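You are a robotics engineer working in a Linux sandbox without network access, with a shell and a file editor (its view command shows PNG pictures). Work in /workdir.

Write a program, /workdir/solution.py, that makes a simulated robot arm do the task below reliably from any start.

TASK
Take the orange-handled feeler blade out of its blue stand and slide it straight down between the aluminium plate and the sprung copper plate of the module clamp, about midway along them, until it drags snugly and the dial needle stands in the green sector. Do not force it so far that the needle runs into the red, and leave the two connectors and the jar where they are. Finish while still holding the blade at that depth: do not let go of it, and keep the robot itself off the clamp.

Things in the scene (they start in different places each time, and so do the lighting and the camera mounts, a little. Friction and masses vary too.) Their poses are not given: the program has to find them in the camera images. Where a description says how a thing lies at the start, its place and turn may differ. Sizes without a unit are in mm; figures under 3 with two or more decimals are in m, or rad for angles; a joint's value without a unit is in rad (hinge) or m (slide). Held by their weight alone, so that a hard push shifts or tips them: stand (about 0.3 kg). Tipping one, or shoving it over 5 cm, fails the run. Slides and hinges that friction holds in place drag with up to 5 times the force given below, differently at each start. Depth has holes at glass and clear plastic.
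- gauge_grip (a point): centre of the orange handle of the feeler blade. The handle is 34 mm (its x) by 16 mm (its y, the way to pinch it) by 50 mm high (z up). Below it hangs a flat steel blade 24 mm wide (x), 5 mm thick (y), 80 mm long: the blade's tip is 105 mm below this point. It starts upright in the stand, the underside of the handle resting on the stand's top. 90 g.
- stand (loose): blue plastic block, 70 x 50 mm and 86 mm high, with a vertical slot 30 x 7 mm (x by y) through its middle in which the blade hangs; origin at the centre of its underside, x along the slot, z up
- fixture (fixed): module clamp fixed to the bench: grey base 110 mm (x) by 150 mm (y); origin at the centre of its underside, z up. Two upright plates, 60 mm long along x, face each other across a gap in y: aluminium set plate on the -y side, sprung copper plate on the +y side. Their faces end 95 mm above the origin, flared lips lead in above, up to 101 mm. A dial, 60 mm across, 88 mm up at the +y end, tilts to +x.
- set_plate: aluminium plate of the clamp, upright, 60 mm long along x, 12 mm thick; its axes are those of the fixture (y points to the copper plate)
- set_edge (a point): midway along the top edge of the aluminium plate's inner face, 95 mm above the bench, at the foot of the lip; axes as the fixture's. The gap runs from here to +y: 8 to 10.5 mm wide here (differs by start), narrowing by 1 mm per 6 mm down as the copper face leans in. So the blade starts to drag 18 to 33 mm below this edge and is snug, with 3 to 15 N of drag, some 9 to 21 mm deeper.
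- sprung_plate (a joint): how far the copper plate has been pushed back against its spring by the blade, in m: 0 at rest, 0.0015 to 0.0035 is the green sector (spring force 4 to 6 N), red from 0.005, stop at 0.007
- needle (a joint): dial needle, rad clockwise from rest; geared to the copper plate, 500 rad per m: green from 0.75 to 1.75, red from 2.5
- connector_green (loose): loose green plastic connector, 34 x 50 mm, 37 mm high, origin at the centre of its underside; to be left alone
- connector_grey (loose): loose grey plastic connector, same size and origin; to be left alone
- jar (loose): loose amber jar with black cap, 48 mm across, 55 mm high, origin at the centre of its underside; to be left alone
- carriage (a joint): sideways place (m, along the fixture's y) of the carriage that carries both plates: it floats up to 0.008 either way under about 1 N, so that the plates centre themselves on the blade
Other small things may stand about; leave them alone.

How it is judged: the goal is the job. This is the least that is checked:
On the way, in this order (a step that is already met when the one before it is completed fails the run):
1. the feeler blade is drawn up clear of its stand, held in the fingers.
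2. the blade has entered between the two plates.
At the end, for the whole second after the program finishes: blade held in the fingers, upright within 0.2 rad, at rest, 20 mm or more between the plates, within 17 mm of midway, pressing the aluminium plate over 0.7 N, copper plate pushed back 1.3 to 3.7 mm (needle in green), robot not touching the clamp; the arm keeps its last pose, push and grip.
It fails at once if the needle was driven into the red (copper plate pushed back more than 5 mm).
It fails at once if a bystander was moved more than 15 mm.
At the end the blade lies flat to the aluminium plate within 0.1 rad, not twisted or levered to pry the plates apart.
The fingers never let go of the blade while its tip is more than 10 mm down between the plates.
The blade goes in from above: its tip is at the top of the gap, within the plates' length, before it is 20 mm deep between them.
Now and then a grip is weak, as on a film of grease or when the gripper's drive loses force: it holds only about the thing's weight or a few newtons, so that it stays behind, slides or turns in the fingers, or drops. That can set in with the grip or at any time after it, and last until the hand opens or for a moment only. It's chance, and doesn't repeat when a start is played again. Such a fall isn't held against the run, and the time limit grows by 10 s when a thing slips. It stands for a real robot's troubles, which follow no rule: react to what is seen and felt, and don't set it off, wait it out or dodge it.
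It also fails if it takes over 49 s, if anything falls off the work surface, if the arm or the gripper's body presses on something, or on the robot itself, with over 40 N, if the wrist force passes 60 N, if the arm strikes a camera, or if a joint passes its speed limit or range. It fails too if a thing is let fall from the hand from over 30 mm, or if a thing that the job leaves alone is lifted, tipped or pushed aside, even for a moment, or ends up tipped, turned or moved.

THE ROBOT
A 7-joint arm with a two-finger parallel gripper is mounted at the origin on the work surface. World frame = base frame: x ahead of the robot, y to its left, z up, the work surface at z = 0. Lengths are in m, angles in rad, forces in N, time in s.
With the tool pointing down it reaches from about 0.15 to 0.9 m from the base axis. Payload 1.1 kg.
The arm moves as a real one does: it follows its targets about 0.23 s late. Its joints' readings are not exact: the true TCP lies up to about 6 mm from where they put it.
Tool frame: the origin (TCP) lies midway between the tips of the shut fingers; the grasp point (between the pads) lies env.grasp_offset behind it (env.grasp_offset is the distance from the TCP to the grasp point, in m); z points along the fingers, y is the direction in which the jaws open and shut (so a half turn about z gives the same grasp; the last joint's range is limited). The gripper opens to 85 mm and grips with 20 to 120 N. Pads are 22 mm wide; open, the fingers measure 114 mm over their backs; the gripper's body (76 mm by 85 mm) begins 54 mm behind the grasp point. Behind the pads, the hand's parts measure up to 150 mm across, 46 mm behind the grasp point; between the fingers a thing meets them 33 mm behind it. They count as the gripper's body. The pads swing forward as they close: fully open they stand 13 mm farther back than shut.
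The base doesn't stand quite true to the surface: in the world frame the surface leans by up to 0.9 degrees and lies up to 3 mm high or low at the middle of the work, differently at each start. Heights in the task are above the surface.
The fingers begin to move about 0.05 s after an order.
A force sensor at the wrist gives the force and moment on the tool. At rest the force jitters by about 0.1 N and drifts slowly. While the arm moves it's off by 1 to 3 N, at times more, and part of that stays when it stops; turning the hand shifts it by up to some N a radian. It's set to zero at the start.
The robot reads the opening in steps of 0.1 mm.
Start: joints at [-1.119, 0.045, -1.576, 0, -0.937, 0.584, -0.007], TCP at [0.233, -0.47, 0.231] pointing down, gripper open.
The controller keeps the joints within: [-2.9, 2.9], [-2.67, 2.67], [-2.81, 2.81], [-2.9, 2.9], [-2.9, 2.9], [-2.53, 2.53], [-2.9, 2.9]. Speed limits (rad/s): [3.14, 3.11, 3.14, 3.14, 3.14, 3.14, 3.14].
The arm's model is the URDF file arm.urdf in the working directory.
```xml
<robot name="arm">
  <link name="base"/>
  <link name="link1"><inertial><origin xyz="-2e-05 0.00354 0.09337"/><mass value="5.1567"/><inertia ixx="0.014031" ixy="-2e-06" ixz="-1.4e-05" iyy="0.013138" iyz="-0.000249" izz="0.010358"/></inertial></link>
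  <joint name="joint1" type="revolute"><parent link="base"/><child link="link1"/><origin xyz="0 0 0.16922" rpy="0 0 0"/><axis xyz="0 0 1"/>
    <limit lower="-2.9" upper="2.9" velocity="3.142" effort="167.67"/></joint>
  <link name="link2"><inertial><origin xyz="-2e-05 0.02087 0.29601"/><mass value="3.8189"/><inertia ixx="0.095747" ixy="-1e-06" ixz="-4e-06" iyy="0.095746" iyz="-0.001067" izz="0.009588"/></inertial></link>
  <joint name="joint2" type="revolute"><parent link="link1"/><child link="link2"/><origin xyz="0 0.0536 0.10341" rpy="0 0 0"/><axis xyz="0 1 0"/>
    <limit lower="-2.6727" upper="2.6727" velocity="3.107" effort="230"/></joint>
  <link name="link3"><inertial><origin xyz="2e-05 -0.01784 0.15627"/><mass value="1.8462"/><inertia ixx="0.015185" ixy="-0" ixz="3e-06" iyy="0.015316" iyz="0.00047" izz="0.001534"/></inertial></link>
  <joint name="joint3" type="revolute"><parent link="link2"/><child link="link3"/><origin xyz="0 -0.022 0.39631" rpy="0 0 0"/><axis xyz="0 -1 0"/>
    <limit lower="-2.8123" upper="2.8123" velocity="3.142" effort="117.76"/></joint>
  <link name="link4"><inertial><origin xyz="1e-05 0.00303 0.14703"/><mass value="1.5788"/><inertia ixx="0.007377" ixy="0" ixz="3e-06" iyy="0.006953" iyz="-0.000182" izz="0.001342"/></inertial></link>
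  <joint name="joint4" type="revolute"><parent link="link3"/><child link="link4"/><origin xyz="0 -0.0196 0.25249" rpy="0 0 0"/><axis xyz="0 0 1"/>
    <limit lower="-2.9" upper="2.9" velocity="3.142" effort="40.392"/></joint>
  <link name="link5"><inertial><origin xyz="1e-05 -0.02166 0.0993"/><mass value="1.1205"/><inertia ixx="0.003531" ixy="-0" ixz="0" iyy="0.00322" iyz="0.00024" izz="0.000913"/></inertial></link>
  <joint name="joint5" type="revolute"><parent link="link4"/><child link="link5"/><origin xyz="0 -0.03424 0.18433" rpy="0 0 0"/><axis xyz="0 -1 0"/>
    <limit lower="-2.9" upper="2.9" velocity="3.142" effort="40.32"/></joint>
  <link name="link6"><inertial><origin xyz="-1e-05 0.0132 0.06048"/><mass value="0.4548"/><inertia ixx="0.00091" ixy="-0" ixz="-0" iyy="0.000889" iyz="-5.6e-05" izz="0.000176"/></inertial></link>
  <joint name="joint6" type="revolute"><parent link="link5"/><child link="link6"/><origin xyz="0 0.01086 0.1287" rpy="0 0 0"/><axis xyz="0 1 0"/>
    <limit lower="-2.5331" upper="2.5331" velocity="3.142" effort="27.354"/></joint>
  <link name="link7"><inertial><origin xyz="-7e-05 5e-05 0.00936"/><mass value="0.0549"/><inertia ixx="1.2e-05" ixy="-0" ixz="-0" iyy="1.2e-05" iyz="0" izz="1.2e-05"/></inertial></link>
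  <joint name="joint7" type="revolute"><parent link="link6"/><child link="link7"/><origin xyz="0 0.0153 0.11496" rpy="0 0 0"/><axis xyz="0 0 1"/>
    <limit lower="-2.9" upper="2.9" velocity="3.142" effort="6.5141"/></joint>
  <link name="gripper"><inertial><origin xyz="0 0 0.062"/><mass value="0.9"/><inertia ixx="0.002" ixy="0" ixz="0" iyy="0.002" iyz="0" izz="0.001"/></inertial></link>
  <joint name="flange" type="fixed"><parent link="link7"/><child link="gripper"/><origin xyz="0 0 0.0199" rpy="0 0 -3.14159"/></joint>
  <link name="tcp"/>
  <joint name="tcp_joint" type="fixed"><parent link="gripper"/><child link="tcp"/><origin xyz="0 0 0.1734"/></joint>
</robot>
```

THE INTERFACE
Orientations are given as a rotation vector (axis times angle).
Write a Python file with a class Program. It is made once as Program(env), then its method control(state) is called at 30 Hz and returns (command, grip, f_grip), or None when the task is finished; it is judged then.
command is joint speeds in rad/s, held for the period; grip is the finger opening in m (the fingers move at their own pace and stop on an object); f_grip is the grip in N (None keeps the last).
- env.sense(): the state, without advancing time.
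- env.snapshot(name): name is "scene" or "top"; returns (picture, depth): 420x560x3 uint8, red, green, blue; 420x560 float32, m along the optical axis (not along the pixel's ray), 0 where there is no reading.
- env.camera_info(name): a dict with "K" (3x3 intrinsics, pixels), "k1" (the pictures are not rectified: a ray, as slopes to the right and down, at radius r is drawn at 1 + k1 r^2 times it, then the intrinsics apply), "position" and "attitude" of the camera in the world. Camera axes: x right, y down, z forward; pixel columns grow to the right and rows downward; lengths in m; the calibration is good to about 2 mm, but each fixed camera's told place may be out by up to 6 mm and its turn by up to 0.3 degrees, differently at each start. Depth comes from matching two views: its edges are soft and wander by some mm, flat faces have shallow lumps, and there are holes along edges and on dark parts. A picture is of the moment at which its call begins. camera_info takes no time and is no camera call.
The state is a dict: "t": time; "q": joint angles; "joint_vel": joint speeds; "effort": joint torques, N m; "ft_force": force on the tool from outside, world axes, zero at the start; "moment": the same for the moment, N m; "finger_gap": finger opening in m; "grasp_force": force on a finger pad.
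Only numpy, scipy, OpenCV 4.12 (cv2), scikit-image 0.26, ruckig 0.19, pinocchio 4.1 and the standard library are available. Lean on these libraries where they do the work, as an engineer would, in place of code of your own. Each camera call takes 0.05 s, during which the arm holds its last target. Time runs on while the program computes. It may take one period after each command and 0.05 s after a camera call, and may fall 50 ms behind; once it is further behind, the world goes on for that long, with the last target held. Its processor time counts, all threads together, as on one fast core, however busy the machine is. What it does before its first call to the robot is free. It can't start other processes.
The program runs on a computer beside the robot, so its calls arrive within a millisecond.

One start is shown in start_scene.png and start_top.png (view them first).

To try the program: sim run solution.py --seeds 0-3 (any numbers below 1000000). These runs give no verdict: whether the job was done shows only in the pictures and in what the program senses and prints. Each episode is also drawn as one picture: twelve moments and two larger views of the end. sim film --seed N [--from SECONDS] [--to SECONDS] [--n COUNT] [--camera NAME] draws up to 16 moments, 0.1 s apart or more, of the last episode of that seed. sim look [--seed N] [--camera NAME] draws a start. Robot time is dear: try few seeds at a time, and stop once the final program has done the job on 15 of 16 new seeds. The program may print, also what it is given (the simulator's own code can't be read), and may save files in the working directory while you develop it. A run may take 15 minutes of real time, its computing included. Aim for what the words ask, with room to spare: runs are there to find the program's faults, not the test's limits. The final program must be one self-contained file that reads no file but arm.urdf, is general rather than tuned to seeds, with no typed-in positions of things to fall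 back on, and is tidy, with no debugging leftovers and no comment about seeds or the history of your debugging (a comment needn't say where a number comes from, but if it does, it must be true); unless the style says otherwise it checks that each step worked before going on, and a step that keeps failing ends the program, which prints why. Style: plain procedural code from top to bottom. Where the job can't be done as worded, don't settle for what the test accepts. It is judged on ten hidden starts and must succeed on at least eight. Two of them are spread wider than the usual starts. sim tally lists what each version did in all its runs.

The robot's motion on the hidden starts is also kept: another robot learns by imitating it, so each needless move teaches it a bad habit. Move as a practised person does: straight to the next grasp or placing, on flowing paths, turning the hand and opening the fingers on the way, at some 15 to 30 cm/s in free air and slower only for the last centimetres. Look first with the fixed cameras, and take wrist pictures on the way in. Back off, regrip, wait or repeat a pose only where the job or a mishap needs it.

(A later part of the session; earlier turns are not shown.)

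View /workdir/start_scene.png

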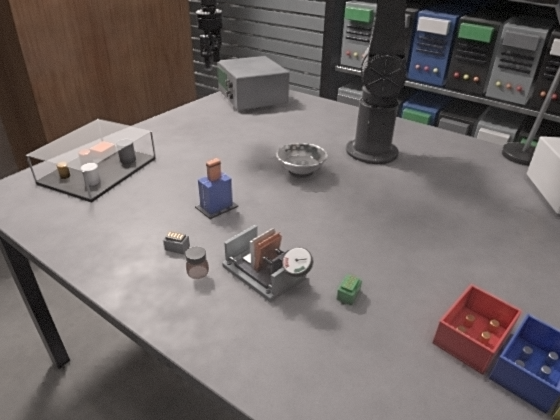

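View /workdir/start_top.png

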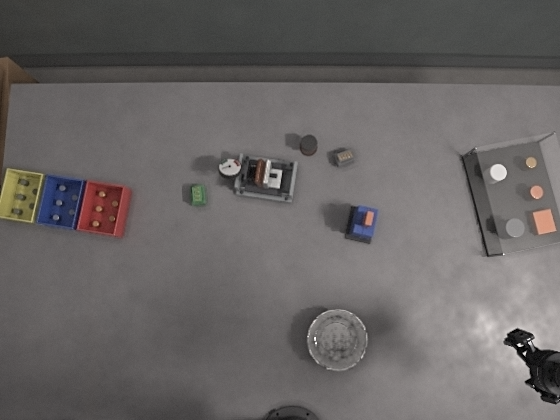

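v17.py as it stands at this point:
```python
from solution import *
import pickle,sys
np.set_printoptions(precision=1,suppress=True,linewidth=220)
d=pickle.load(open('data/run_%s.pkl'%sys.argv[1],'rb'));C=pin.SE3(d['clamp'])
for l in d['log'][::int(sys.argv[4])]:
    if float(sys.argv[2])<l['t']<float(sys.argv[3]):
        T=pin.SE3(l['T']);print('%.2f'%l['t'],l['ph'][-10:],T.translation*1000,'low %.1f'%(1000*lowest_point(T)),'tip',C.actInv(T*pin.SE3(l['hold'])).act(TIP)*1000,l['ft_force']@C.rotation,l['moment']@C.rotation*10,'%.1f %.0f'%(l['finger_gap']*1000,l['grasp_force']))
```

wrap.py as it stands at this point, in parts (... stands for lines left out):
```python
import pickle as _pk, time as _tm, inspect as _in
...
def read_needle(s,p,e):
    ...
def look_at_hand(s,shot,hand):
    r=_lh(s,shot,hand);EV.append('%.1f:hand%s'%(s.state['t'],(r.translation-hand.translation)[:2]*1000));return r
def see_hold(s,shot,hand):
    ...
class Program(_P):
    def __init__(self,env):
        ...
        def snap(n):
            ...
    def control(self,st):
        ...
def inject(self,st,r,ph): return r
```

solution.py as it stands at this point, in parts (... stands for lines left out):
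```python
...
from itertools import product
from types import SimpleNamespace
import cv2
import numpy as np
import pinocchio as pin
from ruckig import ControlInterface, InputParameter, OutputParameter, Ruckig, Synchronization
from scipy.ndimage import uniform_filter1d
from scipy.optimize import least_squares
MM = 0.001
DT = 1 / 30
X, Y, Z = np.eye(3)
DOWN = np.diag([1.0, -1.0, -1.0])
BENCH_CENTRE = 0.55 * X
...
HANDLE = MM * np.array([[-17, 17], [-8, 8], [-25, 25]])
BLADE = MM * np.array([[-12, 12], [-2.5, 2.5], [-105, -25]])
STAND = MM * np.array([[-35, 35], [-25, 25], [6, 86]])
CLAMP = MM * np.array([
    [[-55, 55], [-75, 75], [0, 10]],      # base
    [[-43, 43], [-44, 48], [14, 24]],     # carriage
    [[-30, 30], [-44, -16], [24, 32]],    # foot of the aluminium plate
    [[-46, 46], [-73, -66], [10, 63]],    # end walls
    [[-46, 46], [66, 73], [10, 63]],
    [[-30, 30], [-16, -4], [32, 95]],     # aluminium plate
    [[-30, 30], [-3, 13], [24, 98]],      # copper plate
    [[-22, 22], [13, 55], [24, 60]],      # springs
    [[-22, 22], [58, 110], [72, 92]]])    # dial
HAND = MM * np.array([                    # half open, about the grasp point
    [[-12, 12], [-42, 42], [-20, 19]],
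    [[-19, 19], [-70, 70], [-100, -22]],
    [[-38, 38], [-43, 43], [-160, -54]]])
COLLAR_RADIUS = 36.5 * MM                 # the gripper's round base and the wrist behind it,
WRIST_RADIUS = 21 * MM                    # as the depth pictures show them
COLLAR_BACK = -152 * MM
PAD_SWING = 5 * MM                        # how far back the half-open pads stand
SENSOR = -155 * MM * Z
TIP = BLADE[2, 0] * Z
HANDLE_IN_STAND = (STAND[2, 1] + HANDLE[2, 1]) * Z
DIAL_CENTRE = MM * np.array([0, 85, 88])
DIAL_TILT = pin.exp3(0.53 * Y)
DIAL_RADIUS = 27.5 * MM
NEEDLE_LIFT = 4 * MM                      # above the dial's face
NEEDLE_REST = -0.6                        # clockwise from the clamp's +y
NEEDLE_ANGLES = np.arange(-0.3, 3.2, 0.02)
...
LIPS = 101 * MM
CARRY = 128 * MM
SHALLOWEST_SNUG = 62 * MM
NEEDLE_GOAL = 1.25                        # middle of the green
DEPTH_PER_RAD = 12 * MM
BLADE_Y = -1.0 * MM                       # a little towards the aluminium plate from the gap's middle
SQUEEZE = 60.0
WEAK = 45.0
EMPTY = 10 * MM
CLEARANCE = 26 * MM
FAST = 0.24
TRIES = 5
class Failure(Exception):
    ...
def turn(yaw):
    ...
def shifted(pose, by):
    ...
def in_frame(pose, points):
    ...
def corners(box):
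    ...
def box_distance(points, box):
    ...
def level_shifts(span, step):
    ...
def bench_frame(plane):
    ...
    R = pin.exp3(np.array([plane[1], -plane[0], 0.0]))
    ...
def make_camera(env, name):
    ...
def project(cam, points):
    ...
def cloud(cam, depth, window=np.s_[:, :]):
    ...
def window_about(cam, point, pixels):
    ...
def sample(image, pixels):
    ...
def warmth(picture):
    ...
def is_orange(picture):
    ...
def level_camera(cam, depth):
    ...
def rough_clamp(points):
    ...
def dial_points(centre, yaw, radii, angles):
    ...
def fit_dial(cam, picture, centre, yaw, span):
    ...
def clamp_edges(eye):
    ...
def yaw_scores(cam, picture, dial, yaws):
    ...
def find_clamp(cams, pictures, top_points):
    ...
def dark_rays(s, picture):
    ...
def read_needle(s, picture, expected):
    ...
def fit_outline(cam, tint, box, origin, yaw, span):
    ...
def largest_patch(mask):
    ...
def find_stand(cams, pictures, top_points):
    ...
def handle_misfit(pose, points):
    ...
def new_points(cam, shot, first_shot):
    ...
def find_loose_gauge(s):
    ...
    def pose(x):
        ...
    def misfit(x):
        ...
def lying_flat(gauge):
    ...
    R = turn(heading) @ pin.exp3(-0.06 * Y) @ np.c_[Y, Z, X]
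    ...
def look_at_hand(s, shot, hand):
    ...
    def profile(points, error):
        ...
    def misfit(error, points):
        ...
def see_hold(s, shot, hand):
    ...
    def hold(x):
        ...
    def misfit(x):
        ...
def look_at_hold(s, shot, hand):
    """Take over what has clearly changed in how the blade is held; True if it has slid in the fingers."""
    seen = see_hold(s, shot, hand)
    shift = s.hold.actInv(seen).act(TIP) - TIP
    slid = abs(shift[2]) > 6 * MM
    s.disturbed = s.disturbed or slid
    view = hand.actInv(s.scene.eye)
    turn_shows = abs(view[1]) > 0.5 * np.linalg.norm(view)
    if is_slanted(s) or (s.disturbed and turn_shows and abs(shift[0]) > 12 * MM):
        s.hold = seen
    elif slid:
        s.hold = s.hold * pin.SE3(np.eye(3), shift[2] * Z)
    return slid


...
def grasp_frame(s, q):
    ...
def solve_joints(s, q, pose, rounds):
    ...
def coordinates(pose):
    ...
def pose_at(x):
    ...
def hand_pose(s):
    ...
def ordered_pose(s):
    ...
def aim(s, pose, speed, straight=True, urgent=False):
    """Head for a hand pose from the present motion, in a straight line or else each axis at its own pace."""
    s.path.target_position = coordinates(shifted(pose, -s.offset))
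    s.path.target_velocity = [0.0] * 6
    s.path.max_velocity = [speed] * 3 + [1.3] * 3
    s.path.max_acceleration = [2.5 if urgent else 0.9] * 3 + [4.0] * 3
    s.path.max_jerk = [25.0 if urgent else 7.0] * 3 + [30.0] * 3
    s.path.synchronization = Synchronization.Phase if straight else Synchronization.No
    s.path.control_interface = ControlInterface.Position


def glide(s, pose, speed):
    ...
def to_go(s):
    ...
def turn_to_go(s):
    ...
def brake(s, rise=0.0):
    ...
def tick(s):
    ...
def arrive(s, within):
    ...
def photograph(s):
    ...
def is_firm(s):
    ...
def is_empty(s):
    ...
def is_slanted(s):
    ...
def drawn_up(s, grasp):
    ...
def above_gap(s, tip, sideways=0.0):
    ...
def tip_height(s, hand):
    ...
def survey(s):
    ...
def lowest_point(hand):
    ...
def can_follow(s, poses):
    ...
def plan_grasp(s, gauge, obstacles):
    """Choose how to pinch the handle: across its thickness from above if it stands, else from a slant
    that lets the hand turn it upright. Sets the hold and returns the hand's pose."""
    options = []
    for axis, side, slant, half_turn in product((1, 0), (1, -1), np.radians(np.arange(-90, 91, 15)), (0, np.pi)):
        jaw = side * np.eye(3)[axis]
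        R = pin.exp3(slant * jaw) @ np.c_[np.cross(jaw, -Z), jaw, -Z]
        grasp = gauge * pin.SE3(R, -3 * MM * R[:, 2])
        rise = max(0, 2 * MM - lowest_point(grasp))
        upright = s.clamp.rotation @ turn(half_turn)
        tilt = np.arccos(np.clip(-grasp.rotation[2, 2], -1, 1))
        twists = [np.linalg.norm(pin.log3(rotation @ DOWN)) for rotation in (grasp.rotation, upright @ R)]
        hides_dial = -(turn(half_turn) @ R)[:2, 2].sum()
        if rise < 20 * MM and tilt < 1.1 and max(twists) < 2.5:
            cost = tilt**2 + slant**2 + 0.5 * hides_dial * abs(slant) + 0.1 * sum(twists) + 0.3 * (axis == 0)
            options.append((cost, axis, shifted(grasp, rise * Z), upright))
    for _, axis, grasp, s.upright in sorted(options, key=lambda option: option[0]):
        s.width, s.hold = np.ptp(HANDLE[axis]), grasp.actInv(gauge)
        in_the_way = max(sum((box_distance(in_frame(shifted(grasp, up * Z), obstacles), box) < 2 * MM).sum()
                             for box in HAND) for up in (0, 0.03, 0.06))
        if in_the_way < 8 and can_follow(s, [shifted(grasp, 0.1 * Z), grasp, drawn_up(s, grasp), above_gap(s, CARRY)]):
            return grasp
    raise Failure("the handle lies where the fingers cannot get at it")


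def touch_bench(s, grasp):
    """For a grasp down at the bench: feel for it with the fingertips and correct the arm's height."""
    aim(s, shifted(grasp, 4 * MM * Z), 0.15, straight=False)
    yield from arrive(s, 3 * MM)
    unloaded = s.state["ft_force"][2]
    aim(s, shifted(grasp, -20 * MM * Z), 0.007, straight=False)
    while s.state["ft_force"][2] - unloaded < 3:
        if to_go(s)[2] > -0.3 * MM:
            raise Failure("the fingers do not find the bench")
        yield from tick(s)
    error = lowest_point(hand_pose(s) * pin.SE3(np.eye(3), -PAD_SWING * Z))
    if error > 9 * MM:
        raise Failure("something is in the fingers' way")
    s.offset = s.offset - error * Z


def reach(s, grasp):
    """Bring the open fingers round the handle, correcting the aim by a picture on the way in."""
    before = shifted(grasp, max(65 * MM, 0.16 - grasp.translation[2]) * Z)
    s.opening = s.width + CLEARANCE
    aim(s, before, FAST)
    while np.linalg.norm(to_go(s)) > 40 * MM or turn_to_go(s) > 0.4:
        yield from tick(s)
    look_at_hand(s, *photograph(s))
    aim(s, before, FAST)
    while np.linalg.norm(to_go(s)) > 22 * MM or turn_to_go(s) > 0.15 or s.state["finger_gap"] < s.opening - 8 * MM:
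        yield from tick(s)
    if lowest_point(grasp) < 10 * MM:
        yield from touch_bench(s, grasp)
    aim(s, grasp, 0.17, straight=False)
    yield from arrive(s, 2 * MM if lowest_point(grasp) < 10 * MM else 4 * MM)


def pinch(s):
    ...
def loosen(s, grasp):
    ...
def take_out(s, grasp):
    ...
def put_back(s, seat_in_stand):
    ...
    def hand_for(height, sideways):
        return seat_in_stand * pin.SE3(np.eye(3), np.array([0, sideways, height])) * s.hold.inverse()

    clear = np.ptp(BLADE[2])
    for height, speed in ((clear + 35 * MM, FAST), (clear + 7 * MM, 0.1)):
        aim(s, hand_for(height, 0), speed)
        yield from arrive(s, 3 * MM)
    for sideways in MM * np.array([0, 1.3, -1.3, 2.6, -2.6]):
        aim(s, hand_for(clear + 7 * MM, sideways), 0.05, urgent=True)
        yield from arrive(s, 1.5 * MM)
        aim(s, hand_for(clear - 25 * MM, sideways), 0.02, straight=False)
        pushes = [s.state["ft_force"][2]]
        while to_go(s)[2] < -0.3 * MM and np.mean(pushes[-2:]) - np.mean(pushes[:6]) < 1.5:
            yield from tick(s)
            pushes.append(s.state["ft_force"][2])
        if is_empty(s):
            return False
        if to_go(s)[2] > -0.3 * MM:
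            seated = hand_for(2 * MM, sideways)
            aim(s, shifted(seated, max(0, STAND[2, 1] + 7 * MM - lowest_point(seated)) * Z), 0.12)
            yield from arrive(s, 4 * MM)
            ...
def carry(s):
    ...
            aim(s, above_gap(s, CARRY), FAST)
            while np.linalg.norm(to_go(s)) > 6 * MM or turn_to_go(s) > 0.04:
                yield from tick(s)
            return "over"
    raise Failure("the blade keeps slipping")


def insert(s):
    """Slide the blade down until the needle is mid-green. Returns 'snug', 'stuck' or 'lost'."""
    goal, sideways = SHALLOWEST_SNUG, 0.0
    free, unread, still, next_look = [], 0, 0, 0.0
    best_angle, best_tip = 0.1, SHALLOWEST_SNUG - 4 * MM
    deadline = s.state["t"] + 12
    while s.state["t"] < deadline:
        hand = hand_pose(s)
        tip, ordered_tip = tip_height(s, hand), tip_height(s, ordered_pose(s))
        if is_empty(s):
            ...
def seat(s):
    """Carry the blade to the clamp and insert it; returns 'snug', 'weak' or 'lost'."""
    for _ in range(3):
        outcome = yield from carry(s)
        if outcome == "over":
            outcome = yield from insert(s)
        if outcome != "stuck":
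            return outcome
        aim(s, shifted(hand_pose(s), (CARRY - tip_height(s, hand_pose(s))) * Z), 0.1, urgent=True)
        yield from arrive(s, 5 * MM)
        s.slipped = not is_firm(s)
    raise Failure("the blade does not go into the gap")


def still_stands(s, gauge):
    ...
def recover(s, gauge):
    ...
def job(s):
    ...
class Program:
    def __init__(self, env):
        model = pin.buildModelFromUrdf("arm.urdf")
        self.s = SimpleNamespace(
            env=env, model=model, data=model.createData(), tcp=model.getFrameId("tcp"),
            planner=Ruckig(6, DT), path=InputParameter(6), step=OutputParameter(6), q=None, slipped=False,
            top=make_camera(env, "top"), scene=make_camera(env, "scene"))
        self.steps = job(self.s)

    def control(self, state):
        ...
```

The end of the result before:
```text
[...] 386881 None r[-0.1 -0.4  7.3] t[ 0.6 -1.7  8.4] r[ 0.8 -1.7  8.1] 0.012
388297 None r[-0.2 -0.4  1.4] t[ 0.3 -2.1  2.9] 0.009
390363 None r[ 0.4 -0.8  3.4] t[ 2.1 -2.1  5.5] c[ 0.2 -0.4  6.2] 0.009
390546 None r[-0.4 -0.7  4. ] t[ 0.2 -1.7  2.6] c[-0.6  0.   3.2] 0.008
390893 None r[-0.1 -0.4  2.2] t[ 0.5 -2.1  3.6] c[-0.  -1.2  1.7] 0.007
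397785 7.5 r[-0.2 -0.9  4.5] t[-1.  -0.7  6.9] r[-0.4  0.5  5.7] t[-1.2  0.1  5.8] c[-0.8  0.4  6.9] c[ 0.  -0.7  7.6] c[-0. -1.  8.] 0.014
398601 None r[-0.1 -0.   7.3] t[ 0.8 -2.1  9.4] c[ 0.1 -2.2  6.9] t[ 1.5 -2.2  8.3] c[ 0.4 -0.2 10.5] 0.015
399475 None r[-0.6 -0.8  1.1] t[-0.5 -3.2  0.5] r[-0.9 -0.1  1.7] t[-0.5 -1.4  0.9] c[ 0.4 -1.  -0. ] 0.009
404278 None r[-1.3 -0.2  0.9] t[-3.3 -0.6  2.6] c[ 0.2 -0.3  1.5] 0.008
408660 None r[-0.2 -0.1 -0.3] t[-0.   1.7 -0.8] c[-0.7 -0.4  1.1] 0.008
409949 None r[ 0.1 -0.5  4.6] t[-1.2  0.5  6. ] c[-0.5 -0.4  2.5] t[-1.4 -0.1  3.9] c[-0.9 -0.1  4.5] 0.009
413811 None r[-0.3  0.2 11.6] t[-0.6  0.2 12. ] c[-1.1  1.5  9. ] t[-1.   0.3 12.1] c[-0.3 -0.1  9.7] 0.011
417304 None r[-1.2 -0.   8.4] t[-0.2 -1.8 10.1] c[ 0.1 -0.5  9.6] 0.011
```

```bash
cd /workdir; sed -i 's/(r.translation-hand.translation)\[:2\]\*1000/(r.translation-hand.translation)*1000/' wrap.py; cat > inj_live.py <<'E'

def inject(self,st,r,ph):
    s=self.s
    if 2.2<st['t']<4.6 and len(self.log)%2: print('%.2f'%st['t'],ph,hand_pose(s).translation*1000,to_go(s)*1000,'%.3f'%turn_to_go(s),s.offset*1000,st['ft_force'],'%.1f %.0f'%(st['finger_gap']*1000,st['grasp_force']))
    return r
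E
cat solution.py wrap.py inj_live.py > dev.py; sim run dev.py --seeds 42
```

```text
seed 42: ran (9.55 s, 0.12 s of it while the program computed)
  peaks (forces smoothed over 0.04 s; joint_speed as a share of its limit): {'wrist_N': 6.81, 'joint_speed': 0.21}
  printed:
    2.27 reach [558.  -91.9 193.7] [  0.    0.1 -56.2] 0.000 [ 2.7 -0.1 10.8] [1.4 0.1 0.7] 42.0 0
    2.33 reach [565.  -83.7 190. ] [  0.   -0.  -44.9] 0.000 [ 2.7 -0.1 10.8] [0.2 1.2 1.7] 42.0 0
    2.40 reach [569.2 -77.6 184. ] [  0.   -0.  -33.6] 0.000 [ 2.7 -0.1 10.8] [-0.6  0.9  1.6] 42.0 0
    2.47 reach [573.4 -74.1 177. ] [  0.   -0.  -22.3] 0.000 [ 2.7 -0.1 10.8] [-0.8  0.4  0.5] 42.0 0
    2.53 reach [577.  -72.4 168.5] [  0.   -0.  -11.9] 0.000 [ 2.7 -0.1 10.8] [0.2 0.8 1. ] 42.0 0
    2.60 reach [577.9 -71.3 157.8] [ 0.  -0.  -4.4] 0.000 [ 2.7 -0.1 10.8] [0.8 0.5 0.5] 42.0 0
    2.67 reach [577.6 -70.5 146.3] [ 0.  -0.  -0.8] 0.000 [ 2.7 -0.1 10.8] [1.  0.7 0.6] 42.0 0
    2.73 reach [577.1 -70.  135.8] [ 0. -0. -0.] 0.000 [ 2.7 -0.1 10.8] [ 0.1 -1.6  0.2] 42.0 0
    2.80 reach [576.7 -69.6 127.5] [ 0. -0.  0.] 0.000 [ 2.7 -0.1 10.8] [ 0.1 -0.9  0.2] 42.0 0
    2.87 reach [576.7 -69.4 121.9] [ 0. -0.  0.] 0.000 [ 2.7 -0.1 10.8] [-0.4  0.5 -0.6] 42.0 0
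    2.93 reach [576.9 -69.2 118.8] [-0. -0.  0.] 0.000 [ 2.7 -0.1 10.8] [-0.4 -0.  -0.1] 42.0 0
    3.00 take_out/pinch [577.3 -69.1 117.3] [-0. -0.  0.] 0.000 [ 2.7 -0.1 10.8] [ 0.2 -0.1 -0.3] 42.0 0
    3.07 take_out/pinch [577.6 -69.1 116.6] [-0. -0.  0.] 0.000 [ 2.7 -0.1 10.8] [-0.1  0.5  0.2] 36.1 0
    3.13 take_out/pinch [577.8 -69.  116.1] [-0. -0.  0.] 0.000 [ 2.7 -0.1 10.8] [-0.1  0.2 -0.3] 26.3 0
    3.20 take_out/pinch [577.7 -68.9 115.8] [-0. -0.  0.] 0.000 [ 2.7 -0.1 10.8] [-1.4  2.6  4.1] 16.2 3
    3.27 take_out [578.  -68.8 115.8] [ -0.  -0. 122.] 0.000 [ 2.7 -0.1 10.8] [-1.5  0.1  6.7] 15.3 59
    3.33 take_out [578.  -68.8 115.8] [ -0.   -0.  120.8] 0.000 [ 2.7 -0.1 10.8] [-1.6  0.1  6.7] 15.3 59
    3.40 take_out [578.  -68.8 115.8] [ -0.   -0.  116.7] 0.000 [ 2.7 -0.1 10.8] [-1.3 -0.1  6.7] 15.3 59
    3.47 take_out [577.9 -68.8 115.8] [ -0.   -0.  108.5] 0.000 [ 2.7 -0.1 10.8] [-1.5  0.1  6.7] 15.3 59
    3.53 take_out [577.9 -68.8 115.8] [ 0.  -0.  96.9] 0.000 [ 2.7 -0.1 10.8] [-1.6  0.1  6.8] 15.3 59
    3.60 take_out [577.5 -68.7 116.2] [ 0.  -0.  83.7] 0.000 [ 2.7 -0.1 10.8] [ 0.2 -0.1 -1.8] 15.3 58
    3.67 take_out [575.4 -68.4 120.4] [ 0.  -0.  70.4] 0.000 [ 2.7 -0.1 10.8] [-0.  -0.3 -3.1] 15.3 58
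    3.73 take_out [575.2 -68.3 129.7] [ 0.  -0.  57.1] 0.000 [ 2.7 -0.1 10.8] [ 0.4  0.1 -2. ] 15.3 58
    3.80 take_out [576.4 -68.4 142.4] [ 0.  -0.  43.7] 0.000 [ 2.7 -0.1 10.8] [-0.3 -0.3 -2.3] 15.3 58
    3.87 take_out [577.6 -68.4 156.2] [ 0.  -0.  30.4] 0.000 [ 2.7 -0.1 10.8] [ 1.3 -0.4  0.1] 15.3 58
    3.93 carry [578.1 -68.4 170.1] [-59.8 251.8  17.9] 0.231 [ 2.7 -0.1 10.8] [ 0.4 -1.  -0.8] 15.3 58
    4.05 carry [578.6 -68.3 192.8] [-58.7 250.7   8.2] 0.226 [ 2.7 -0.1 10.8] [-1.8  0.6 -1.5] 15.3 58
    4.12 carry [578.7 -68.3 203.1] [-55.9 246.5   2.4] 0.215 [ 2.7 -0.1 10.8] [-0.9  0.1 -0.7] 15.3 58
    4.18 carry [577.9 -68.1 212.2] [-52.8 238.4   0.3] 0.203 [ 2.7 -0.1 10.8] [-1.3 -0.9 -1.9] 15.3 58
    4.25 carry [576.7 -67.  220.4] [-49.7 226.3   0. ] 0.191 [ 2.7 -0.1 10.8] [ 0.2 -0.7 -1. ] 15.3 58
    4.32 carry [574.8 -63.5 226.7] [-46.6 211.3   0. ] 0.179 [ 2.7 -0.1 10.8] [ 0.9 -1.2 -0.2] 15.3 58
    4.38 carry [572.8 -56.9 231.8] [-43.5 195.3   0. ] 0.167 [ 2.7 -0.1 10.8] [ 0.5 -1.3 -1.8] 15.3 58
    4.45 carry [571.7 -47.4 236.1] [-40.3 179.3   0. ] 0.155 [ 2.7 -0.1 10.8] [ 0.7 -1.  -1.7] 15.3 58
    4.52 carry [569.2 -35.3 238.4] [-37.2 163.3   0. ] 0.143 [ 2.7 -0.1 10.8] [-0.6 -1.  -0. ] 15.3 58
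    4.58 carry [565.7 -21.4 239.2] [-34.1 147.3   0. ] 0.131 [ 2.7 -0.1 10.8] [ 0.5 -0.7 -0.9] 15.3 58
    The blade is snug and the needle is in the green.
    380164 
      0.0 reach 2.0:hand[ 0.9 -1.5 10.8] 
      3.0 take_out/pinch 3.2:WEAK3 3.2:end60 
      3.3 take_out 3.9:hold[-0.3  0.  -2.2]/0.00 
      3.9 carry 5.2:hand[-0.4 -0.4  0.7] 5.2:hold[-11.3   0.   -0.4]/0.10 
      5.3 insert 6.4:0.02@85 6.7:0.02@77 6.9:0.04@71 7.2:0.38@66 7.4:0.78@61 7.7:1.10@57 7.9:1.22@55 8.2:1.24@55 
      8.2 
      END tip [ 0.6 -0.6 55.1] F [0.  2.  3.5] side 1.6 [-0.0 3.5] Mz -0.13 My 0.00 lip Fz 9.4 y [ 0.1 -1.6] grip 59 tcpz 144
seed 42 drawn, picture: /workdir/pics/film_65_42.png
1 run
```

```bash
cd /workdir; python3 - <<'E'
from ruckig import *
for k in (1,2,3,5,8):
  for sticky in (0,1):
    o=Ruckig(1,1/30);i=InputParameter(1);u=OutputParameter(1);i.current_position=[0];zs=[]
    def run(t,v,a,j,n,stop=None):
        i.target_position=[t];i.max_velocity=[v];i.max_acceleration=[a];i.max_jerk=[j]
        for _ in range(n):
            if stop and stop(): break
            o.update(i,u);u.pass_to_input(i);zs.append(u.new_position[0])
    run(.12,.2,.9,7,k);run(0,.15,2.5,25,60,lambda:i.current_position[0]<.006);run(0,.15,2.5,25,4);run(0,.15,*((2.5,25) if sticky else (.9,7)),60)
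    print(k,sticky,'min %.1f max %.1f'%(min(zs)*1000,max(zs)*1000))
E
python3 v17.py 397785 17.6 18.3 2;python3 v17.py 397785 19.4 20.0 2
```

```text
17.67 insert [449.4  92.8 223.5] low 202.6 tip [  0.7  -0.2 112.2] [-0.4  0.2 -1.3] [-6.7 -0.1 -0.1] 32.4 61
17.73 insert [449.3  92.3 218.9] low 198.0 tip [  0.3  -0.8 107.6] [-0.4  0.8 -0.8] [-6.7 -0.2 -0. ] 32.4 61
17.80 insert [449.2  91.9 215. ] low 194.2 tip [  0.1  -1.4 103.7] [-0.5  1.  -0.7] [-6.8 -0.1  0. ] 32.4 61
17.87 insert [449.3  91.8 211.8] low 190.9 tip [  0.2  -1.6 100.5] [-0.6  0.1 -0.5] [-6.6  0.1  0. ] 32.4 61
17.93  [449.   92.4 210.3] low 189.4 tip [ 0.1 -0.7 99. ] [-0.5 -0.6 21.9] [24.2 -0.6 -0.4] 32.4 63
18.00  [448.9  93.1 210.1] low 189.2 tip [ 0.3  0.4 98.8] [-1.6 -1.  27.3] [31.6  2.9  1.9] 32.4 63
18.07  [448.7  93.7 209.9] low 189.1 tip [ 0.3  1.5 98.7] [-2.  -1.2 31.7] [38.9  3.8  2.4] 32.4 63
18.13  [448.6  94.  209.9] low 189.1 tip [ 0.4  1.8 98.7] [-2.4 -0.9 30.4] [37.   4.6  2.8] 32.4 63
18.20  [448.6  94.  210. ] low 189.1 tip [ 0.2  1.9 98.8] [-1.2 -1.  28.2] [32.8  1.4  0.7] 32.4 63
18.27  [448.6  93.8 210.4] low 189.6 tip [ 0.1  1.5 99.1] [ 0.1 -0.7 10.2] [ 7.3 -1.3 -0.8] 32.4 62
19.45 insert [449.7  92.9 217.7] low 196.6 tip [  1.1  -1.7 107.2] [-0.6  0.6 -0.7] [-6.7 -0.2  0.1] 32.4 61
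19.52 insert [449.4  93.1 213.4] low 192.4 tip [  0.8  -1.4 102.9] [-0.6  0.4 -0. ] [-6.6 -0.2 -0.1] 32.4 61
19.58 insert [449.3  93.2 209.8] low 188.8 tip [ 0.7 -1.3 99.3] [-0.1  1.1  0.2] [-6.4  0.  -0. ] 32.4 61
19.65 insert [449.3  93.2 206.7] low 185.6 tip [ 0.7 -1.3 96.1] [-0.2  0.6 -0. ] [-6.7  0.1 -0. ] 32.4 61
19.77  [449.   94.1 204.4] low 183.4 tip [ 0.6  0.1 94. ] [-0.7 -0.8 23.4] [25.   1.9  1.1] 32.4 63
19.83  [448.8  94.5 204.3] low 183.3 tip [ 0.7  0.8 93.9] [-1.5 -1.5 29.2] [33.5  3.   1.8] 32.4 63
19.90  [448.7  95.  204.2] low 183.2 tip [ 0.7  1.6 93.8] [-2.1 -0.9 32.9] [38.7  4.3  2.7] 32.4 64
19.97  [448.7  95.1 204.3] low 183.2 tip [ 0.8  1.8 93.9] [-2.3 -1.  30.8] [36.8  4.4  2.8] 32.4 63
Traceback (most recent call last):
  File "<stdin>", line 1, in <module>
ImportError: libstdc++.so.6: cannot open shared object file: No such file or directory
```

```bash
cd /workdir; python3 - <<'E'
import solution
from ruckig import *
for k in (1,2,3,5,8):
  for sticky in (0,1):
    o=Ruckig(1,1/30);i=InputParameter(1);u=OutputParameter(1);i.current_position=[0];zs=[]
    def run(t,v,a,j,n,stop=None):
        i.target_position=[t];i.max_velocity=[v];i.max_acceleration=[a];i.max_jerk=[j]
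        for _ in range(n):
            if stop and stop(): break
            o.update(i,u);u.pass_to_input(i);zs.append(u.new_position[0])
    run(.12,.2,.9,7,k);run(0,.15,2.5,25,60,lambda:i.current_position[0]<.006);run(0,.15,2.5,25,4);run(0,.15,*((2.5,25) if sticky else (.9,7)),60)
    print(k,sticky,'min %.1f max %.1f'%(min(zs)*1000,max(zs)*1000))
E
```

```text
1 0 min -0.0 max 0.1
1 1 min -0.0 max 0.1
2 0 min -0.0 max 2.1
2 1 min -0.0 max 1.2
3 0 min -5.1 max 4.0
3 1 min -0.0 max 4.0
5 0 min -185.1 max 15.7
5 1 min 0.0 max 15.7
8 0 min -0.0 max 37.7
8 1 min -0.0 max 37.7
```

```bash
cd /workdir; python3 - <<'E'
exec(open('ed.py').read())
rep('''or else each axis at its own pace."""
''','''or else each axis at its own pace.
    Urgent limits hold until the motion has died down, since the gentle ones could not stop it in time."""
    moving = np.abs(s.path.current_velocity[:3]).max() > 0.005 or np.abs(s.path.current_acceleration[:3]).max() > 0.1
    s.urgent = urgent = urgent or (s.urgent and moving)
''')
rep("slipped=False,","slipped=False, urgent=False,")
between('def touch_bench','def reach(','')
rep('''    if lowest_point(grasp) < 10 * MM:
        yield from touch_bench(s, grasp)
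''','''    if lowest_point(grasp) < 10 * MM:
        aim(s, shifted(grasp, 12 * MM * Z), 0.17, straight=False)
        yield from arrive(s, 8 * MM)
''')
rep("yield from arrive(s, 2 * MM if lowest_point(grasp) < 10 * MM else 4 * MM)","yield from arrive(s, 4 * MM)")
between('PAD_SWING','SENSOR','')
rep("max(0, 2 * MM - lowest_point(grasp))","max(0, 2.5 * MM - lowest_point(grasp))")
rep("    if is_slanted(s) or (s.disturbed and turn_shows and abs(shift[0]) > 12 * MM):","""    hanging = (hand * s.hold).rotation[2, 2] > 0.95
    if (s.disturbed or hanging) if is_slanted(s) else (s.disturbed and turn_shows and abs(shift[0]) > 12 * MM):""")
rep("def insert(s):","def insert(s, sideways):")
rep("    goal, sideways = SHALLOWEST_SNUG, 0.0\n","    goal = SHALLOWEST_SNUG\n")
rep("    for _ in range(3):\n        outcome","    for sideways in MM * np.array([0, 4.5, -4.5, 0]):\n        outcome")
rep("yield from insert(s)","yield from insert(s, sideways)")
save()
E
sed -n '/^def look_at_hand/,$p' solution.py
```

```text
def look_at_hand(s, shot, hand):
    """Correct the arm's offset by where the gripper's collar is seen. Returns the hand's true pose."""
    points = cloud(s.scene, shot[1], window_about(s.scene, hand.act(COLLAR_BACK * Z), 45)).reshape(-1, 3)

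    def profile(points, error):
        local = in_frame(shifted(hand, MM * error), points)
        return np.hypot(local[:, 0], local[:, 1]), local[:, 2] - COLLAR_BACK

    def misfit(error, points):
        radius, along = profile(points, error)
        collar = np.maximum(radius - COLLAR_RADIUS, -along)
        return np.minimum(collar, radius - WRIST_RADIUS) / MM

    error = np.zeros(3)
    for margin in (22 * MM, 10 * MM):
        radius, along = profile(points, error)
        near = points[(np.abs(along) < 34 * MM) & (radius < COLLAR_RADIUS + margin)]
        if len(near) < 100:
            return hand
        error = least_squares(misfit, error, args=(near,), loss="soft_l1", f_scale=2.0, max_nfev=15).x
    s.offset = s.offset + MM * error
    return shifted(hand, MM * error)


def see_hold(s, shot, hand):
    """The blade's pose in the hand as seen: it can only slide and turn in the plane of the pads."""
    window = window_about(s.scene, hand.translation, 85)
    points = cloud(s.scene, shot[1], window)
    local = in_frame(hand, points)
    between = (np.abs(local[..., 1]) < s.state["finger_gap"] / 2 + 3 * MM) & (points[..., 2] > LIPS + 8 * MM)
    orange = is_orange(shot[0][window])
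    handle = local[between & orange & (np.linalg.norm(local, axis=-1) < 0.075)]
    if len(handle) < 15:
        return s.hold
    middle = np.median(handle, 0)
    apart = np.linalg.norm(local - middle, axis=-1)
    beyond = (middle - local) @ s.hold.rotation[:, 2] > 0.75 * apart
    blade = local[between & ~orange & beyond & (apart > 42 * MM) & (apart < 0.105)]
    if len(blade) < 25:  # edge-on it leaves no depth, so keep the line it is known to have
        blade = s.hold.translation + np.outer(np.linspace(-0.03, -0.1, 300), s.hold.rotation[:, 2])
    across = np.cross(Y, s.hold.rotation[:, 2]) @ s.hold.rotation * [0.4, 1.2, 0]

    def hold(x):
        return pin.SE3(pin.exp3(0.02 * x[2] * Y) @ s.hold.rotation, s.hold.translation + MM * np.array([x[0], 0, x[1]]))

    def misfit(x):
        return np.r_[handle_misfit(hold(x), handle), in_frame(hold(x), blade) @ across / MM, 0.2 * x]

    start = np.r_[s.hold.rotation[::2, 2] * s.hold.actInv(middle)[2] / MM, 0]
    return hold(least_squares(misfit, start, loss="soft_l1", f_scale=2.0, max_nfev=12).x)


def look_at_hold(s, shot, hand):
    """Take over what has clearly changed in how the blade is held; True if it has slid in the fingers."""
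    seen = see_hold(s, shot, hand)
    shift = s.hold.actInv(seen).act(TIP) - TIP
    slid = abs(shift[2]) > 6 * MM
    s.disturbed = s.disturbed or slid
    view = hand.actInv(s.scene.eye)
    turn_shows = abs(view[1]) > 0.5 * np.linalg.norm(view)
    hanging = (hand * s.hold).rotation[2, 2] > 0.95
    if (s.disturbed or hanging) if is_slanted(s) else (s.disturbed and turn_shows and abs(shift[0]) > 12 * MM):
        s.hold = seen
    elif slid:
        s.hold = s.hold * pin.SE3(np.eye(3), shift[2] * Z)
    return slid


# ---------------------------------------------------------------- moving the arm

def grasp_frame(s, q):
    """The frame at the grasp point for the given joints, on the bench as the arm believes it."""
    pin.framesForwardKinematics(s.model, s.data, q)
    return s.bench.actInv(s.data.oMf[s.tcp]) * pin.SE3(np.eye(3), -s.env.grasp_offset * Z)


def solve_joints(s, q, pose, rounds):
    """Damped least-squares steps from q towards a grasp-frame pose."""
    for _ in range(rounds):
        now = grasp_frame(s, q)
        J = pin.computeFrameJacobian(s.model, s.data, q, s.tcp, pin.LOCAL)
        J[:3] += s.env.grasp_offset * pin.skew(Z) @ J[3:]
        error = pin.log6(now.actInv(pose)).vector
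        q = q + J.T @ np.linalg.solve(J @ J.T + 1e-4 * np.eye(6), error / max(1, np.linalg.norm(error) / 0.3))
        q = np.clip(q, s.model.lowerPositionLimit + 0.05, s.model.upperPositionLimit - 0.05)
    return q


def coordinates(pose):
    return np.r_[pose.translation, pin.log3(pose.rotation @ DOWN)]


def pose_at(x):
    return pin.SE3(pin.exp3(np.array(x[3:])) @ DOWN, np.array(x[:3]))


def hand_pose(s):
    return shifted(grasp_frame(s, s.state["q"]), s.offset)


def ordered_pose(s):
    return shifted(pose_at(s.path.current_position), s.offset)


def aim(s, pose, speed, straight=True, urgent=False):
    """Head for a hand pose from the present motion, in a straight line or else each axis at its own pace.
    Urgent limits hold until the motion has died down, since the gentle ones could not stop it in time."""
    moving = np.abs(s.path.current_velocity[:3]).max() > 0.005 or np.abs(s.path.current_acceleration[:3]).max() > 0.1
    s.urgent = urgent = urgent or (s.urgent and moving)
    s.path.target_position = coordinates(shifted(pose, -s.offset))
    s.path.target_velocity = [0.0] * 6
    s.path.max_velocity = [speed] * 3 + [1.3] * 3
    s.path.max_acceleration = [2.5 if urgent else 0.9] * 3 + [4.0] * 3
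    s.path.max_jerk = [25.0 if urgent else 7.0] * 3 + [30.0] * 3
    s.path.synchronization = Synchronization.Phase if straight else Synchronization.No
    s.path.control_interface = ControlInterface.Position


def glide(s, pose, speed):
    """Follow a hand pose that shifts from period to period, at no more than the given speed."""
    aim(s, pose, speed, straight=False)
    left = np.subtract(s.path.target_position, s.path.current_position)
    s.path.target_velocity = np.clip(8 * left, np.negative(s.path.max_velocity), s.path.max_velocity)
    s.path.control_interface = ControlInterface.Velocity


def to_go(s):
    """What is left of the ordered move, in x, y and z."""
    return np.subtract(s.path.target_position, s.path.current_position)[:3]


def turn_to_go(s):
    return np.linalg.norm(np.subtract(s.path.target_position, s.path.current_position)[3:])


def brake(s, rise=0.0):
    ahead = np.array(s.path.current_position) + 0.2 * np.array(s.path.current_velocity)
    aim(s, shifted(pose_at(ahead), s.offset + rise * Z), FAST, straight=False)


def tick(s):
    """One control period along the path; notes when the grip gives way."""
    s.planner.update(s.path, s.step)
    s.step.pass_to_input(s.path)
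    speeds = (solve_joints(s, s.q, pose_at(s.step.new_position), 2) - s.q) / DT
    speeds /= max(1, np.abs(speeds).max() / 2.4)
    s.q = s.q + speeds * DT
    was_firm = is_firm(s)
    yield speeds, s.opening, SQUEEZE
    if was_firm and not is_firm(s):
        s.slipped = s.disturbed = True


def arrive(s, within):
    """Finish the move and let the lagging arm catch up."""
    for _ in range(int(6 / DT)):
        lag = ordered_pose(s).translation - hand_pose(s).translation
        if np.linalg.norm(to_go(s)) < 0.3 * MM and turn_to_go(s) < 0.01 and np.linalg.norm(lag) < within:
            return
        yield from tick(s)
    raise Failure("the arm does not get to where it was sent")


def photograph(s):
    """A scene picture and the hand's pose at that moment."""
    s.state = s.env.sense()
    return s.env.snapshot("scene"), hand_pose(s)


def is_firm(s):
    return s.state["grasp_force"] > WEAK


def is_empty(s):
    return s.state["finger_gap"] < EMPTY


def is_slanted(s):
    """Whether the blade is held otherwise than straight down and across its thickness."""
    return s.hold.rotation[2, 2] > -0.9 or s.width > 20 * MM


def drawn_up(s, grasp):
    """The hand pose straight above the grasp, with the handle at carrying height."""
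    return shifted(grasp, (CARRY - TIP[2] - (grasp * s.hold).translation[2]) * Z)


def above_gap(s, tip, sideways=0.0):
    """The hand pose that holds the blade upright in line with the gap, its tip at the given height."""
    place = s.clamp.act(np.array([0, BLADE_Y + sideways, tip]) - TIP)
    return pin.SE3(s.upright, place) * s.hold.inverse()


def tip_height(s, hand):
    return (hand * s.hold).act(TIP)[2]


# ---------------------------------------------------------------- the steps

def survey(s):
    """Find the bench, the clamp and the stand with both cameras; returns the blade's pose."""
    cams = s.top, s.scene
    s.first_shots = [s.env.snapshot(cam.name) for cam in cams]
    pictures, depths = zip(*s.first_shots)
    s.bench = bench_frame(np.mean([level_camera(*view) for view in zip(cams, depths)], 0))
    top_points = cloud(s.top, depths[0])
    dials, s.clamp_yaw = find_clamp(cams, pictures, top_points)
    stands, stand_yaw = find_stand(cams, pictures, top_points)
    s.clamp = pin.SE3(turn(s.clamp_yaw), dials[1] - turn(s.clamp_yaw) @ DIAL_CENTRE)
    disagreement = (dials[1] - dials[0] + stands[1] - stands[0]) / 2
    s.top.eye = s.top.eye + disagreement
    s.offset = disagreement / 2
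    s.path.current_position = coordinates(grasp_frame(s, s.q))
    return pin.SE3(turn(stand_yaw), stands[1] + HANDLE_IN_STAND)


def lowest_point(hand):
    return min((corners(box) @ hand.rotation.T)[:, 2].min() for box in HAND) + hand.translation[2]


def can_follow(s, poses):
    """Whether the joints can follow a straight path through the hand poses."""
    q, start = s.q, np.array(s.path.current_position)
    for pose in poses:
        for x in np.linspace(start, coordinates(pose), 12):
            q = solve_joints(s, q, pose_at(x), 2)
        if np.linalg.norm(pin.log6(grasp_frame(s, q).actInv(pose)).vector) > 2 * MM:
            return False
        start = x
    return True


def plan_grasp(s, gauge, obstacles):
    """Choose how to pinch the handle: across its thickness from above if it stands, else from a slant
    that lets the hand turn it upright. Sets the hold and returns the hand's pose."""
    options = []
    for axis, side, slant, half_turn in product((1, 0), (1, -1), np.radians(np.arange(-90, 91, 15)), (0, np.pi)):
        jaw = side * np.eye(3)[axis]
        R = pin.exp3(slant * jaw) @ np.c_[np.cross(jaw, -Z), jaw, -Z]
        grasp = gauge * pin.SE3(R, -3 * MM * R[:, 2])
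        rise = max(0, 2.5 * MM - lowest_point(grasp))
        upright = s.clamp.rotation @ turn(half_turn)
        tilt = np.arccos(np.clip(-grasp.rotation[2, 2], -1, 1))
        twists = [np.linalg.norm(pin.log3(rotation @ DOWN)) for rotation in (grasp.rotation, upright @ R)]
        hides_dial = -(turn(half_turn) @ R)[:2, 2].sum()
        if rise < 20 * MM and tilt < 1.1 and max(twists) < 2.5:
            cost = tilt**2 + slant**2 + 0.5 * hides_dial * abs(slant) + 0.1 * sum(twists) + 0.3 * (axis == 0)
            options.append((cost, axis, shifted(grasp, rise * Z), upright))
    for _, axis, grasp, s.upright in sorted(options, key=lambda option: option[0]):
        s.width, s.hold = np.ptp(HANDLE[axis]), grasp.actInv(gauge)
        in_the_way = max(sum((box_distance(in_frame(shifted(grasp, up * Z), obstacles), box) < 2 * MM).sum()
                             for box in HAND) for up in (0, 0.03, 0.06))
        if in_the_way < 8 and can_follow(s, [shifted(grasp, 0.1 * Z), grasp, drawn_up(s, grasp), above_gap(s, CARRY)]):
            return grasp
    raise Failure("the handle lies where the fingers cannot get at it")


def reach(s, grasp):
    """Bring the open fingers round the handle, correcting the aim by a picture on the way in."""
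    before = shifted(grasp, max(65 * MM, 0.16 - grasp.translation[2]) * Z)
    s.opening = s.width + CLEARANCE
    aim(s, before, FAST)
    while np.linalg.norm(to_go(s)) > 40 * MM or turn_to_go(s) > 0.4:
        yield from tick(s)
    look_at_hand(s, *photograph(s))
    aim(s, before, FAST)
    while np.linalg.norm(to_go(s)) > 22 * MM or turn_to_go(s) > 0.15 or s.state["finger_gap"] < s.opening - 8 * MM:
        yield from tick(s)
    if lowest_point(grasp) < 10 * MM:
        aim(s, shifted(grasp, 12 * MM * Z), 0.17, straight=False)
        yield from arrive(s, 8 * MM)
    aim(s, grasp, 0.17, straight=False)
    yield from arrive(s, 4 * MM)


def pinch(s):
    """Shut the fingers; True once they squeeze firmly."""
    s.opening = 0.0
    firm = 0
    for _ in range(int(0.6 / DT)):
        yield from tick(s)
        firm = firm + 1 if is_firm(s) else 0
        if firm == 2:
            s.slipped = s.disturbed = False
            return True
    return False


def loosen(s, grasp):
    """Open the fingers a little and bring them back to the grasp."""
    s.opening = s.width + 16 * MM
    for _ in range(int(0.15 / DT)):
        yield from tick(s)
    aim(s, grasp, 0.15)
    yield from arrive(s, 3 * MM)


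def take_out(s, grasp):
    """Grip the handle and draw the blade up; False if it is not in the fingers then.
    A grip that gives way while the blade can still go straight back is taken afresh."""
    for _ in range(TRIES):
        firm = yield from pinch(s)
        if abs(s.state["finger_gap"] - s.width) > 4 * MM:
            return False
        if firm:
            aim(s, drawn_up(s, grasp), 0.2)
            while not s.slipped and (ordered_pose(s).translation - grasp.translation)[2] < 55 * MM:
                yield from tick(s)
            if not s.slipped:
                break
            aim(s, grasp, 0.15, urgent=True)
            while not is_empty(s) and max(-to_go(s)[2], (hand_pose(s).translation - grasp.translation)[2]) > 6 * MM:
                yield from tick(s)
        yield from loosen(s, grasp)
    else:
        raise Failure("the fingers get no firm grip on the handle")
    while to_go(s)[2] > 25 * MM and not is_empty(s):
        yield from tick(s)
    if not is_empty(s) and look_at_hold(s, *photograph(s)):
        s.slipped = True
    return not is_empty(s)


def put_back(s, seat_in_stand):
    """Return the blade to its slot, feeling for the opening; False if it does not get there."""
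    def hand_for(height, sideways):
        return seat_in_stand * pin.SE3(np.eye(3), np.array([0, sideways, height])) * s.hold.inverse()

    clear = np.ptp(BLADE[2])
    for height, speed in ((clear + 35 * MM, FAST), (clear + 7 * MM, 0.1)):
        aim(s, hand_for(height, 0), speed)
        yield from arrive(s, 3 * MM)
    for sideways in MM * np.array([0, 1.3, -1.3, 2.6, -2.6]):
        aim(s, hand_for(clear + 7 * MM, sideways), 0.05, urgent=True)
        yield from arrive(s, 1.5 * MM)
        aim(s, hand_for(clear - 25 * MM, sideways), 0.02, straight=False)
        pushes = [s.state["ft_force"][2]]
        while to_go(s)[2] < -0.3 * MM and np.mean(pushes[-2:]) - np.mean(pushes[:6]) < 1.5:
            yield from tick(s)
            pushes.append(s.state["ft_force"][2])
        if is_empty(s):
            return False
        if to_go(s)[2] > -0.3 * MM:
            seated = hand_for(2 * MM, sideways)
            aim(s, shifted(seated, max(0, STAND[2, 1] + 7 * MM - lowest_point(seated)) * Z), 0.12)
            yield from arrive(s, 4 * MM)
            return True
    raise Failure("the grip stays weak and the blade does not go back into its slot")


def carry(s):
    """Bring the blade over the gap; returns 'over', 'weak' or 'lost'.
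    If it slips on the way, stop, lift it clear and see how it hangs."""
    for _ in range(TRIES):
        if s.slipped:
            s.slipped = False
            brake(s, 25 * MM)
            while not is_empty(s) and np.linalg.norm(to_go(s)) > MM:
                yield from tick(s)
            if is_empty(s):
                return "lost"
            look_at_hold(s, *photograph(s))
            if s.from_stand and not is_firm(s):
                return "weak"
        aim(s, above_gap(s, CARRY), FAST)
        while not s.slipped and not is_empty(s) and (np.linalg.norm(to_go(s)) > 25 * MM or turn_to_go(s) > 0.15):
            yield from tick(s)
        if is_empty(s):
            return "lost"
        if not s.slipped:
            if is_slanted(s):  # the hand is still swinging round
                yield from arrive(s, 2 * MM)
            shot, hand = photograph(s)
            look_at_hold(s, shot, look_at_hand(s, shot, hand))
            s.dial_marks = np.maximum(dark_rays(s, shot[0]), 0) * (NEEDLE_ANGLES > 0.6)
            aim(s, above_gap(s, CARRY), FAST)
            while np.linalg.norm(to_go(s)) > 6 * MM or turn_to_go(s) > 0.04:
                yield from tick(s)
            return "over"
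    raise Failure("the blade keeps slipping")


def insert(s, sideways):
    """Slide the blade down until the needle is mid-green. Returns 'snug', 'stuck' or 'lost'."""
    goal = SHALLOWEST_SNUG
    free, unread, still, next_look = [], 0, 0, 0.0
    best_angle, best_tip = 0.1, SHALLOWEST_SNUG - 4 * MM
    deadline = s.state["t"] + 12
    while s.state["t"] < deadline:
        hand = hand_pose(s)
        tip, ordered_tip = tip_height(s, hand), tip_height(s, ordered_pose(s))
        if is_empty(s):
            return "lost"

        # The push on the blade, against the readings just before it reached the lips. The sideways
        # part comes from the moment as far as the lever allows, since that is steadier than the force.
        wrench = np.array([s.state["ft_force"], s.state["moment"]]) @ s.clamp.rotation
        if tip > LIPS + 6 * MM or not free:
            free = free[-4:] + [wrench]
        force, moment = wrench - np.mean(free, 0)
        _, y, z = ((hand * s.hold).act(TIP) - hand.act(SENSOR)) @ s.clamp.rotation
        side = (z * (y * force[2] - moment[0]) + y**2 * force[1]) / (y**2 + z**2)
        if force[2] > (12 if tip > LIPS - 14 * MM else 26):
            return "stuck"

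        # Give way sideways, so that the carriage's friction leaves both plates pressing alike.
        excess = side - np.clip(side, -1.2, 2.2)
        sideways = np.clip(sideways + np.clip(excess, -4, 4) * MM * DT, -9 * MM, 9 * MM)

        if tip < LIPS - (4 if s.disturbed or is_slanted(s) else 16) * MM and s.state["t"] >= next_look:
            shot, hand = photograph(s)
            next_look = s.state["t"] + 0.25
            angle = read_needle(s, shot[0], max(0, NEEDLE_GOAL - (tip - goal) / DEPTH_PER_RAD))
            unread = unread + 1 if angle is None else 0
            if unread > 5:
                raise Failure("the needle cannot be read")
            if angle is not None:
                if angle > best_angle + 0.1:
                    best_angle, best_tip = angle, tip
                sliding = not is_firm(s) and tip < best_tip - 6 * MM
                if sliding and angle < NEEDLE_GOAL - 0.3:
                    return "stuck"
                if still >= 3 and abs(angle - NEEDLE_GOAL) < (0.2 if is_firm(s) else 0.35):
                    return "snug"
                wanted = tip - (NEEDLE_GOAL - angle) * DEPTH_PER_RAD - MM
                if sliding:
                    goal = max(goal, ordered_tip)
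                elif angle < 0.2:
                    goal = min(goal, wanted)
                elif angle > NEEDLE_GOAL + 0.2:
                    goal = wanted
                elif angle < NEEDLE_GOAL - 0.15:
                    goal = min(wanted, ordered_tip)
        if lowest_point(hand) < LIPS + 8 * MM and to_go(s)[2] < -MM:
            return "stuck"
        speed = np.interp(ordered_tip, [SHALLOWEST_SNUG, LIPS - 15 * MM, LIPS + 3 * MM, CARRY], [0.022, 0.04, 0.04, 0.11])
        glide(s, above_gap(s, goal, sideways), speed)
        yield from tick(s)
        moved = np.linalg.norm(hand_pose(s).translation - hand.translation)
        still = still + 1 if abs(tip - goal) < 2.5 * MM and abs(excess) < 0.8 and moved < 0.07 * MM else 0
    raise Failure("the needle does not settle in the green")


def seat(s):
    """Carry the blade to the clamp and insert it; returns 'snug', 'weak' or 'lost'."""
    for sideways in MM * np.array([0, 4.5, -4.5, 0]):
        outcome = yield from carry(s)
        if outcome == "over":
            outcome = yield from insert(s, sideways)
        if outcome != "stuck":
            return outcome
        aim(s, shifted(hand_pose(s), (CARRY - tip_height(s, hand_pose(s))) * Z), 0.1, urgent=True)
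        yield from arrive(s, 5 * MM)
        s.slipped = not is_firm(s)
    raise Failure("the blade does not go into the gap")


def still_stands(s, gauge):
    """Whether the scene camera still shows the handle at the given pose."""
    spots = corners(MM * np.array([[-8, 0, 8], [0, 0, 0], [-15, 0, 15]])) @ gauge.rotation.T + gauge.translation
    return is_orange(sample(s.env.snapshot("scene")[0], project(s.scene, spots[None]))).mean() > 0.85


def recover(s, gauge):
    """The blade has left the fingers: find it again; returns its pose and a grasp for it."""
    s.opening = s.width + CLEARANCE
    over_clamp = np.linalg.norm(s.clamp.actInv(hand_pose(s).translation)[:2]) < 40 * MM
    brake(s, max(0, 0.23 - lowest_point(ordered_pose(s))) if over_clamp else 0)
    yield from arrive(s, 15 * MM)
    if gauge.rotation[2, 2] > 0.99 and still_stands(s, gauge):
        return gauge, plan_grasp(s, gauge, np.empty((0, 3)))
    out_of_view = ordered_pose(s).translation * [1, 1, 0]
    aim(s, pin.SE3(DOWN, 0.3 * out_of_view / np.linalg.norm(out_of_view) + 0.3 * Z), FAST)
    yield from arrive(s, 20 * MM)
    gauge, obstacles = find_loose_gauge(s)
    return gauge, plan_grasp(s, gauge, obstacles)


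def job(s):
    gauge = in_stand = survey(s)
    grasp = plan_grasp(s, gauge, np.empty((0, 3)))
    yield from reach(s, grasp)
    for _ in range(TRIES):
        s.from_stand = gauge is in_stand
        hold, offset = s.hold, s.offset
        outcome = "lost"
        if (yield from take_out(s, grasp)):
            outcome = yield from seat(s)
        if outcome == "snug":
            print("The blade is snug and the needle is in the green.")
            return
        s.offset = offset
        if outcome == "weak" and (yield from put_back(s, in_stand)):
            s.hold = hold
            yield from loosen(s, grasp)
        else:
            gauge, grasp = yield from recover(s, gauge)
            yield from reach(s, grasp)
    raise Failure("the blade keeps getting away")


class Program:
    def __init__(self, env):
        model = pin.buildModelFromUrdf("arm.urdf")
        self.s = SimpleNamespace(
            env=env, model=model, data=model.createData(), tcp=model.getFrameId("tcp"),
            planner=Ruckig(6, DT), path=InputParameter(6), step=OutputParameter(6), q=None, slipped=False, urgent=False,
            top=make_camera(env, "top"), scene=make_camera(env, "scene"))
        self.steps = job(self.s)

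    def control(self, state):
        self.s.state = state
        if self.s.q is None:
            self.s.q = np.array(state["q"])
        try:
            return next(self.steps, None)
        except Failure as reason:
            print(f"Stopping: {reason}.")
            return None
```

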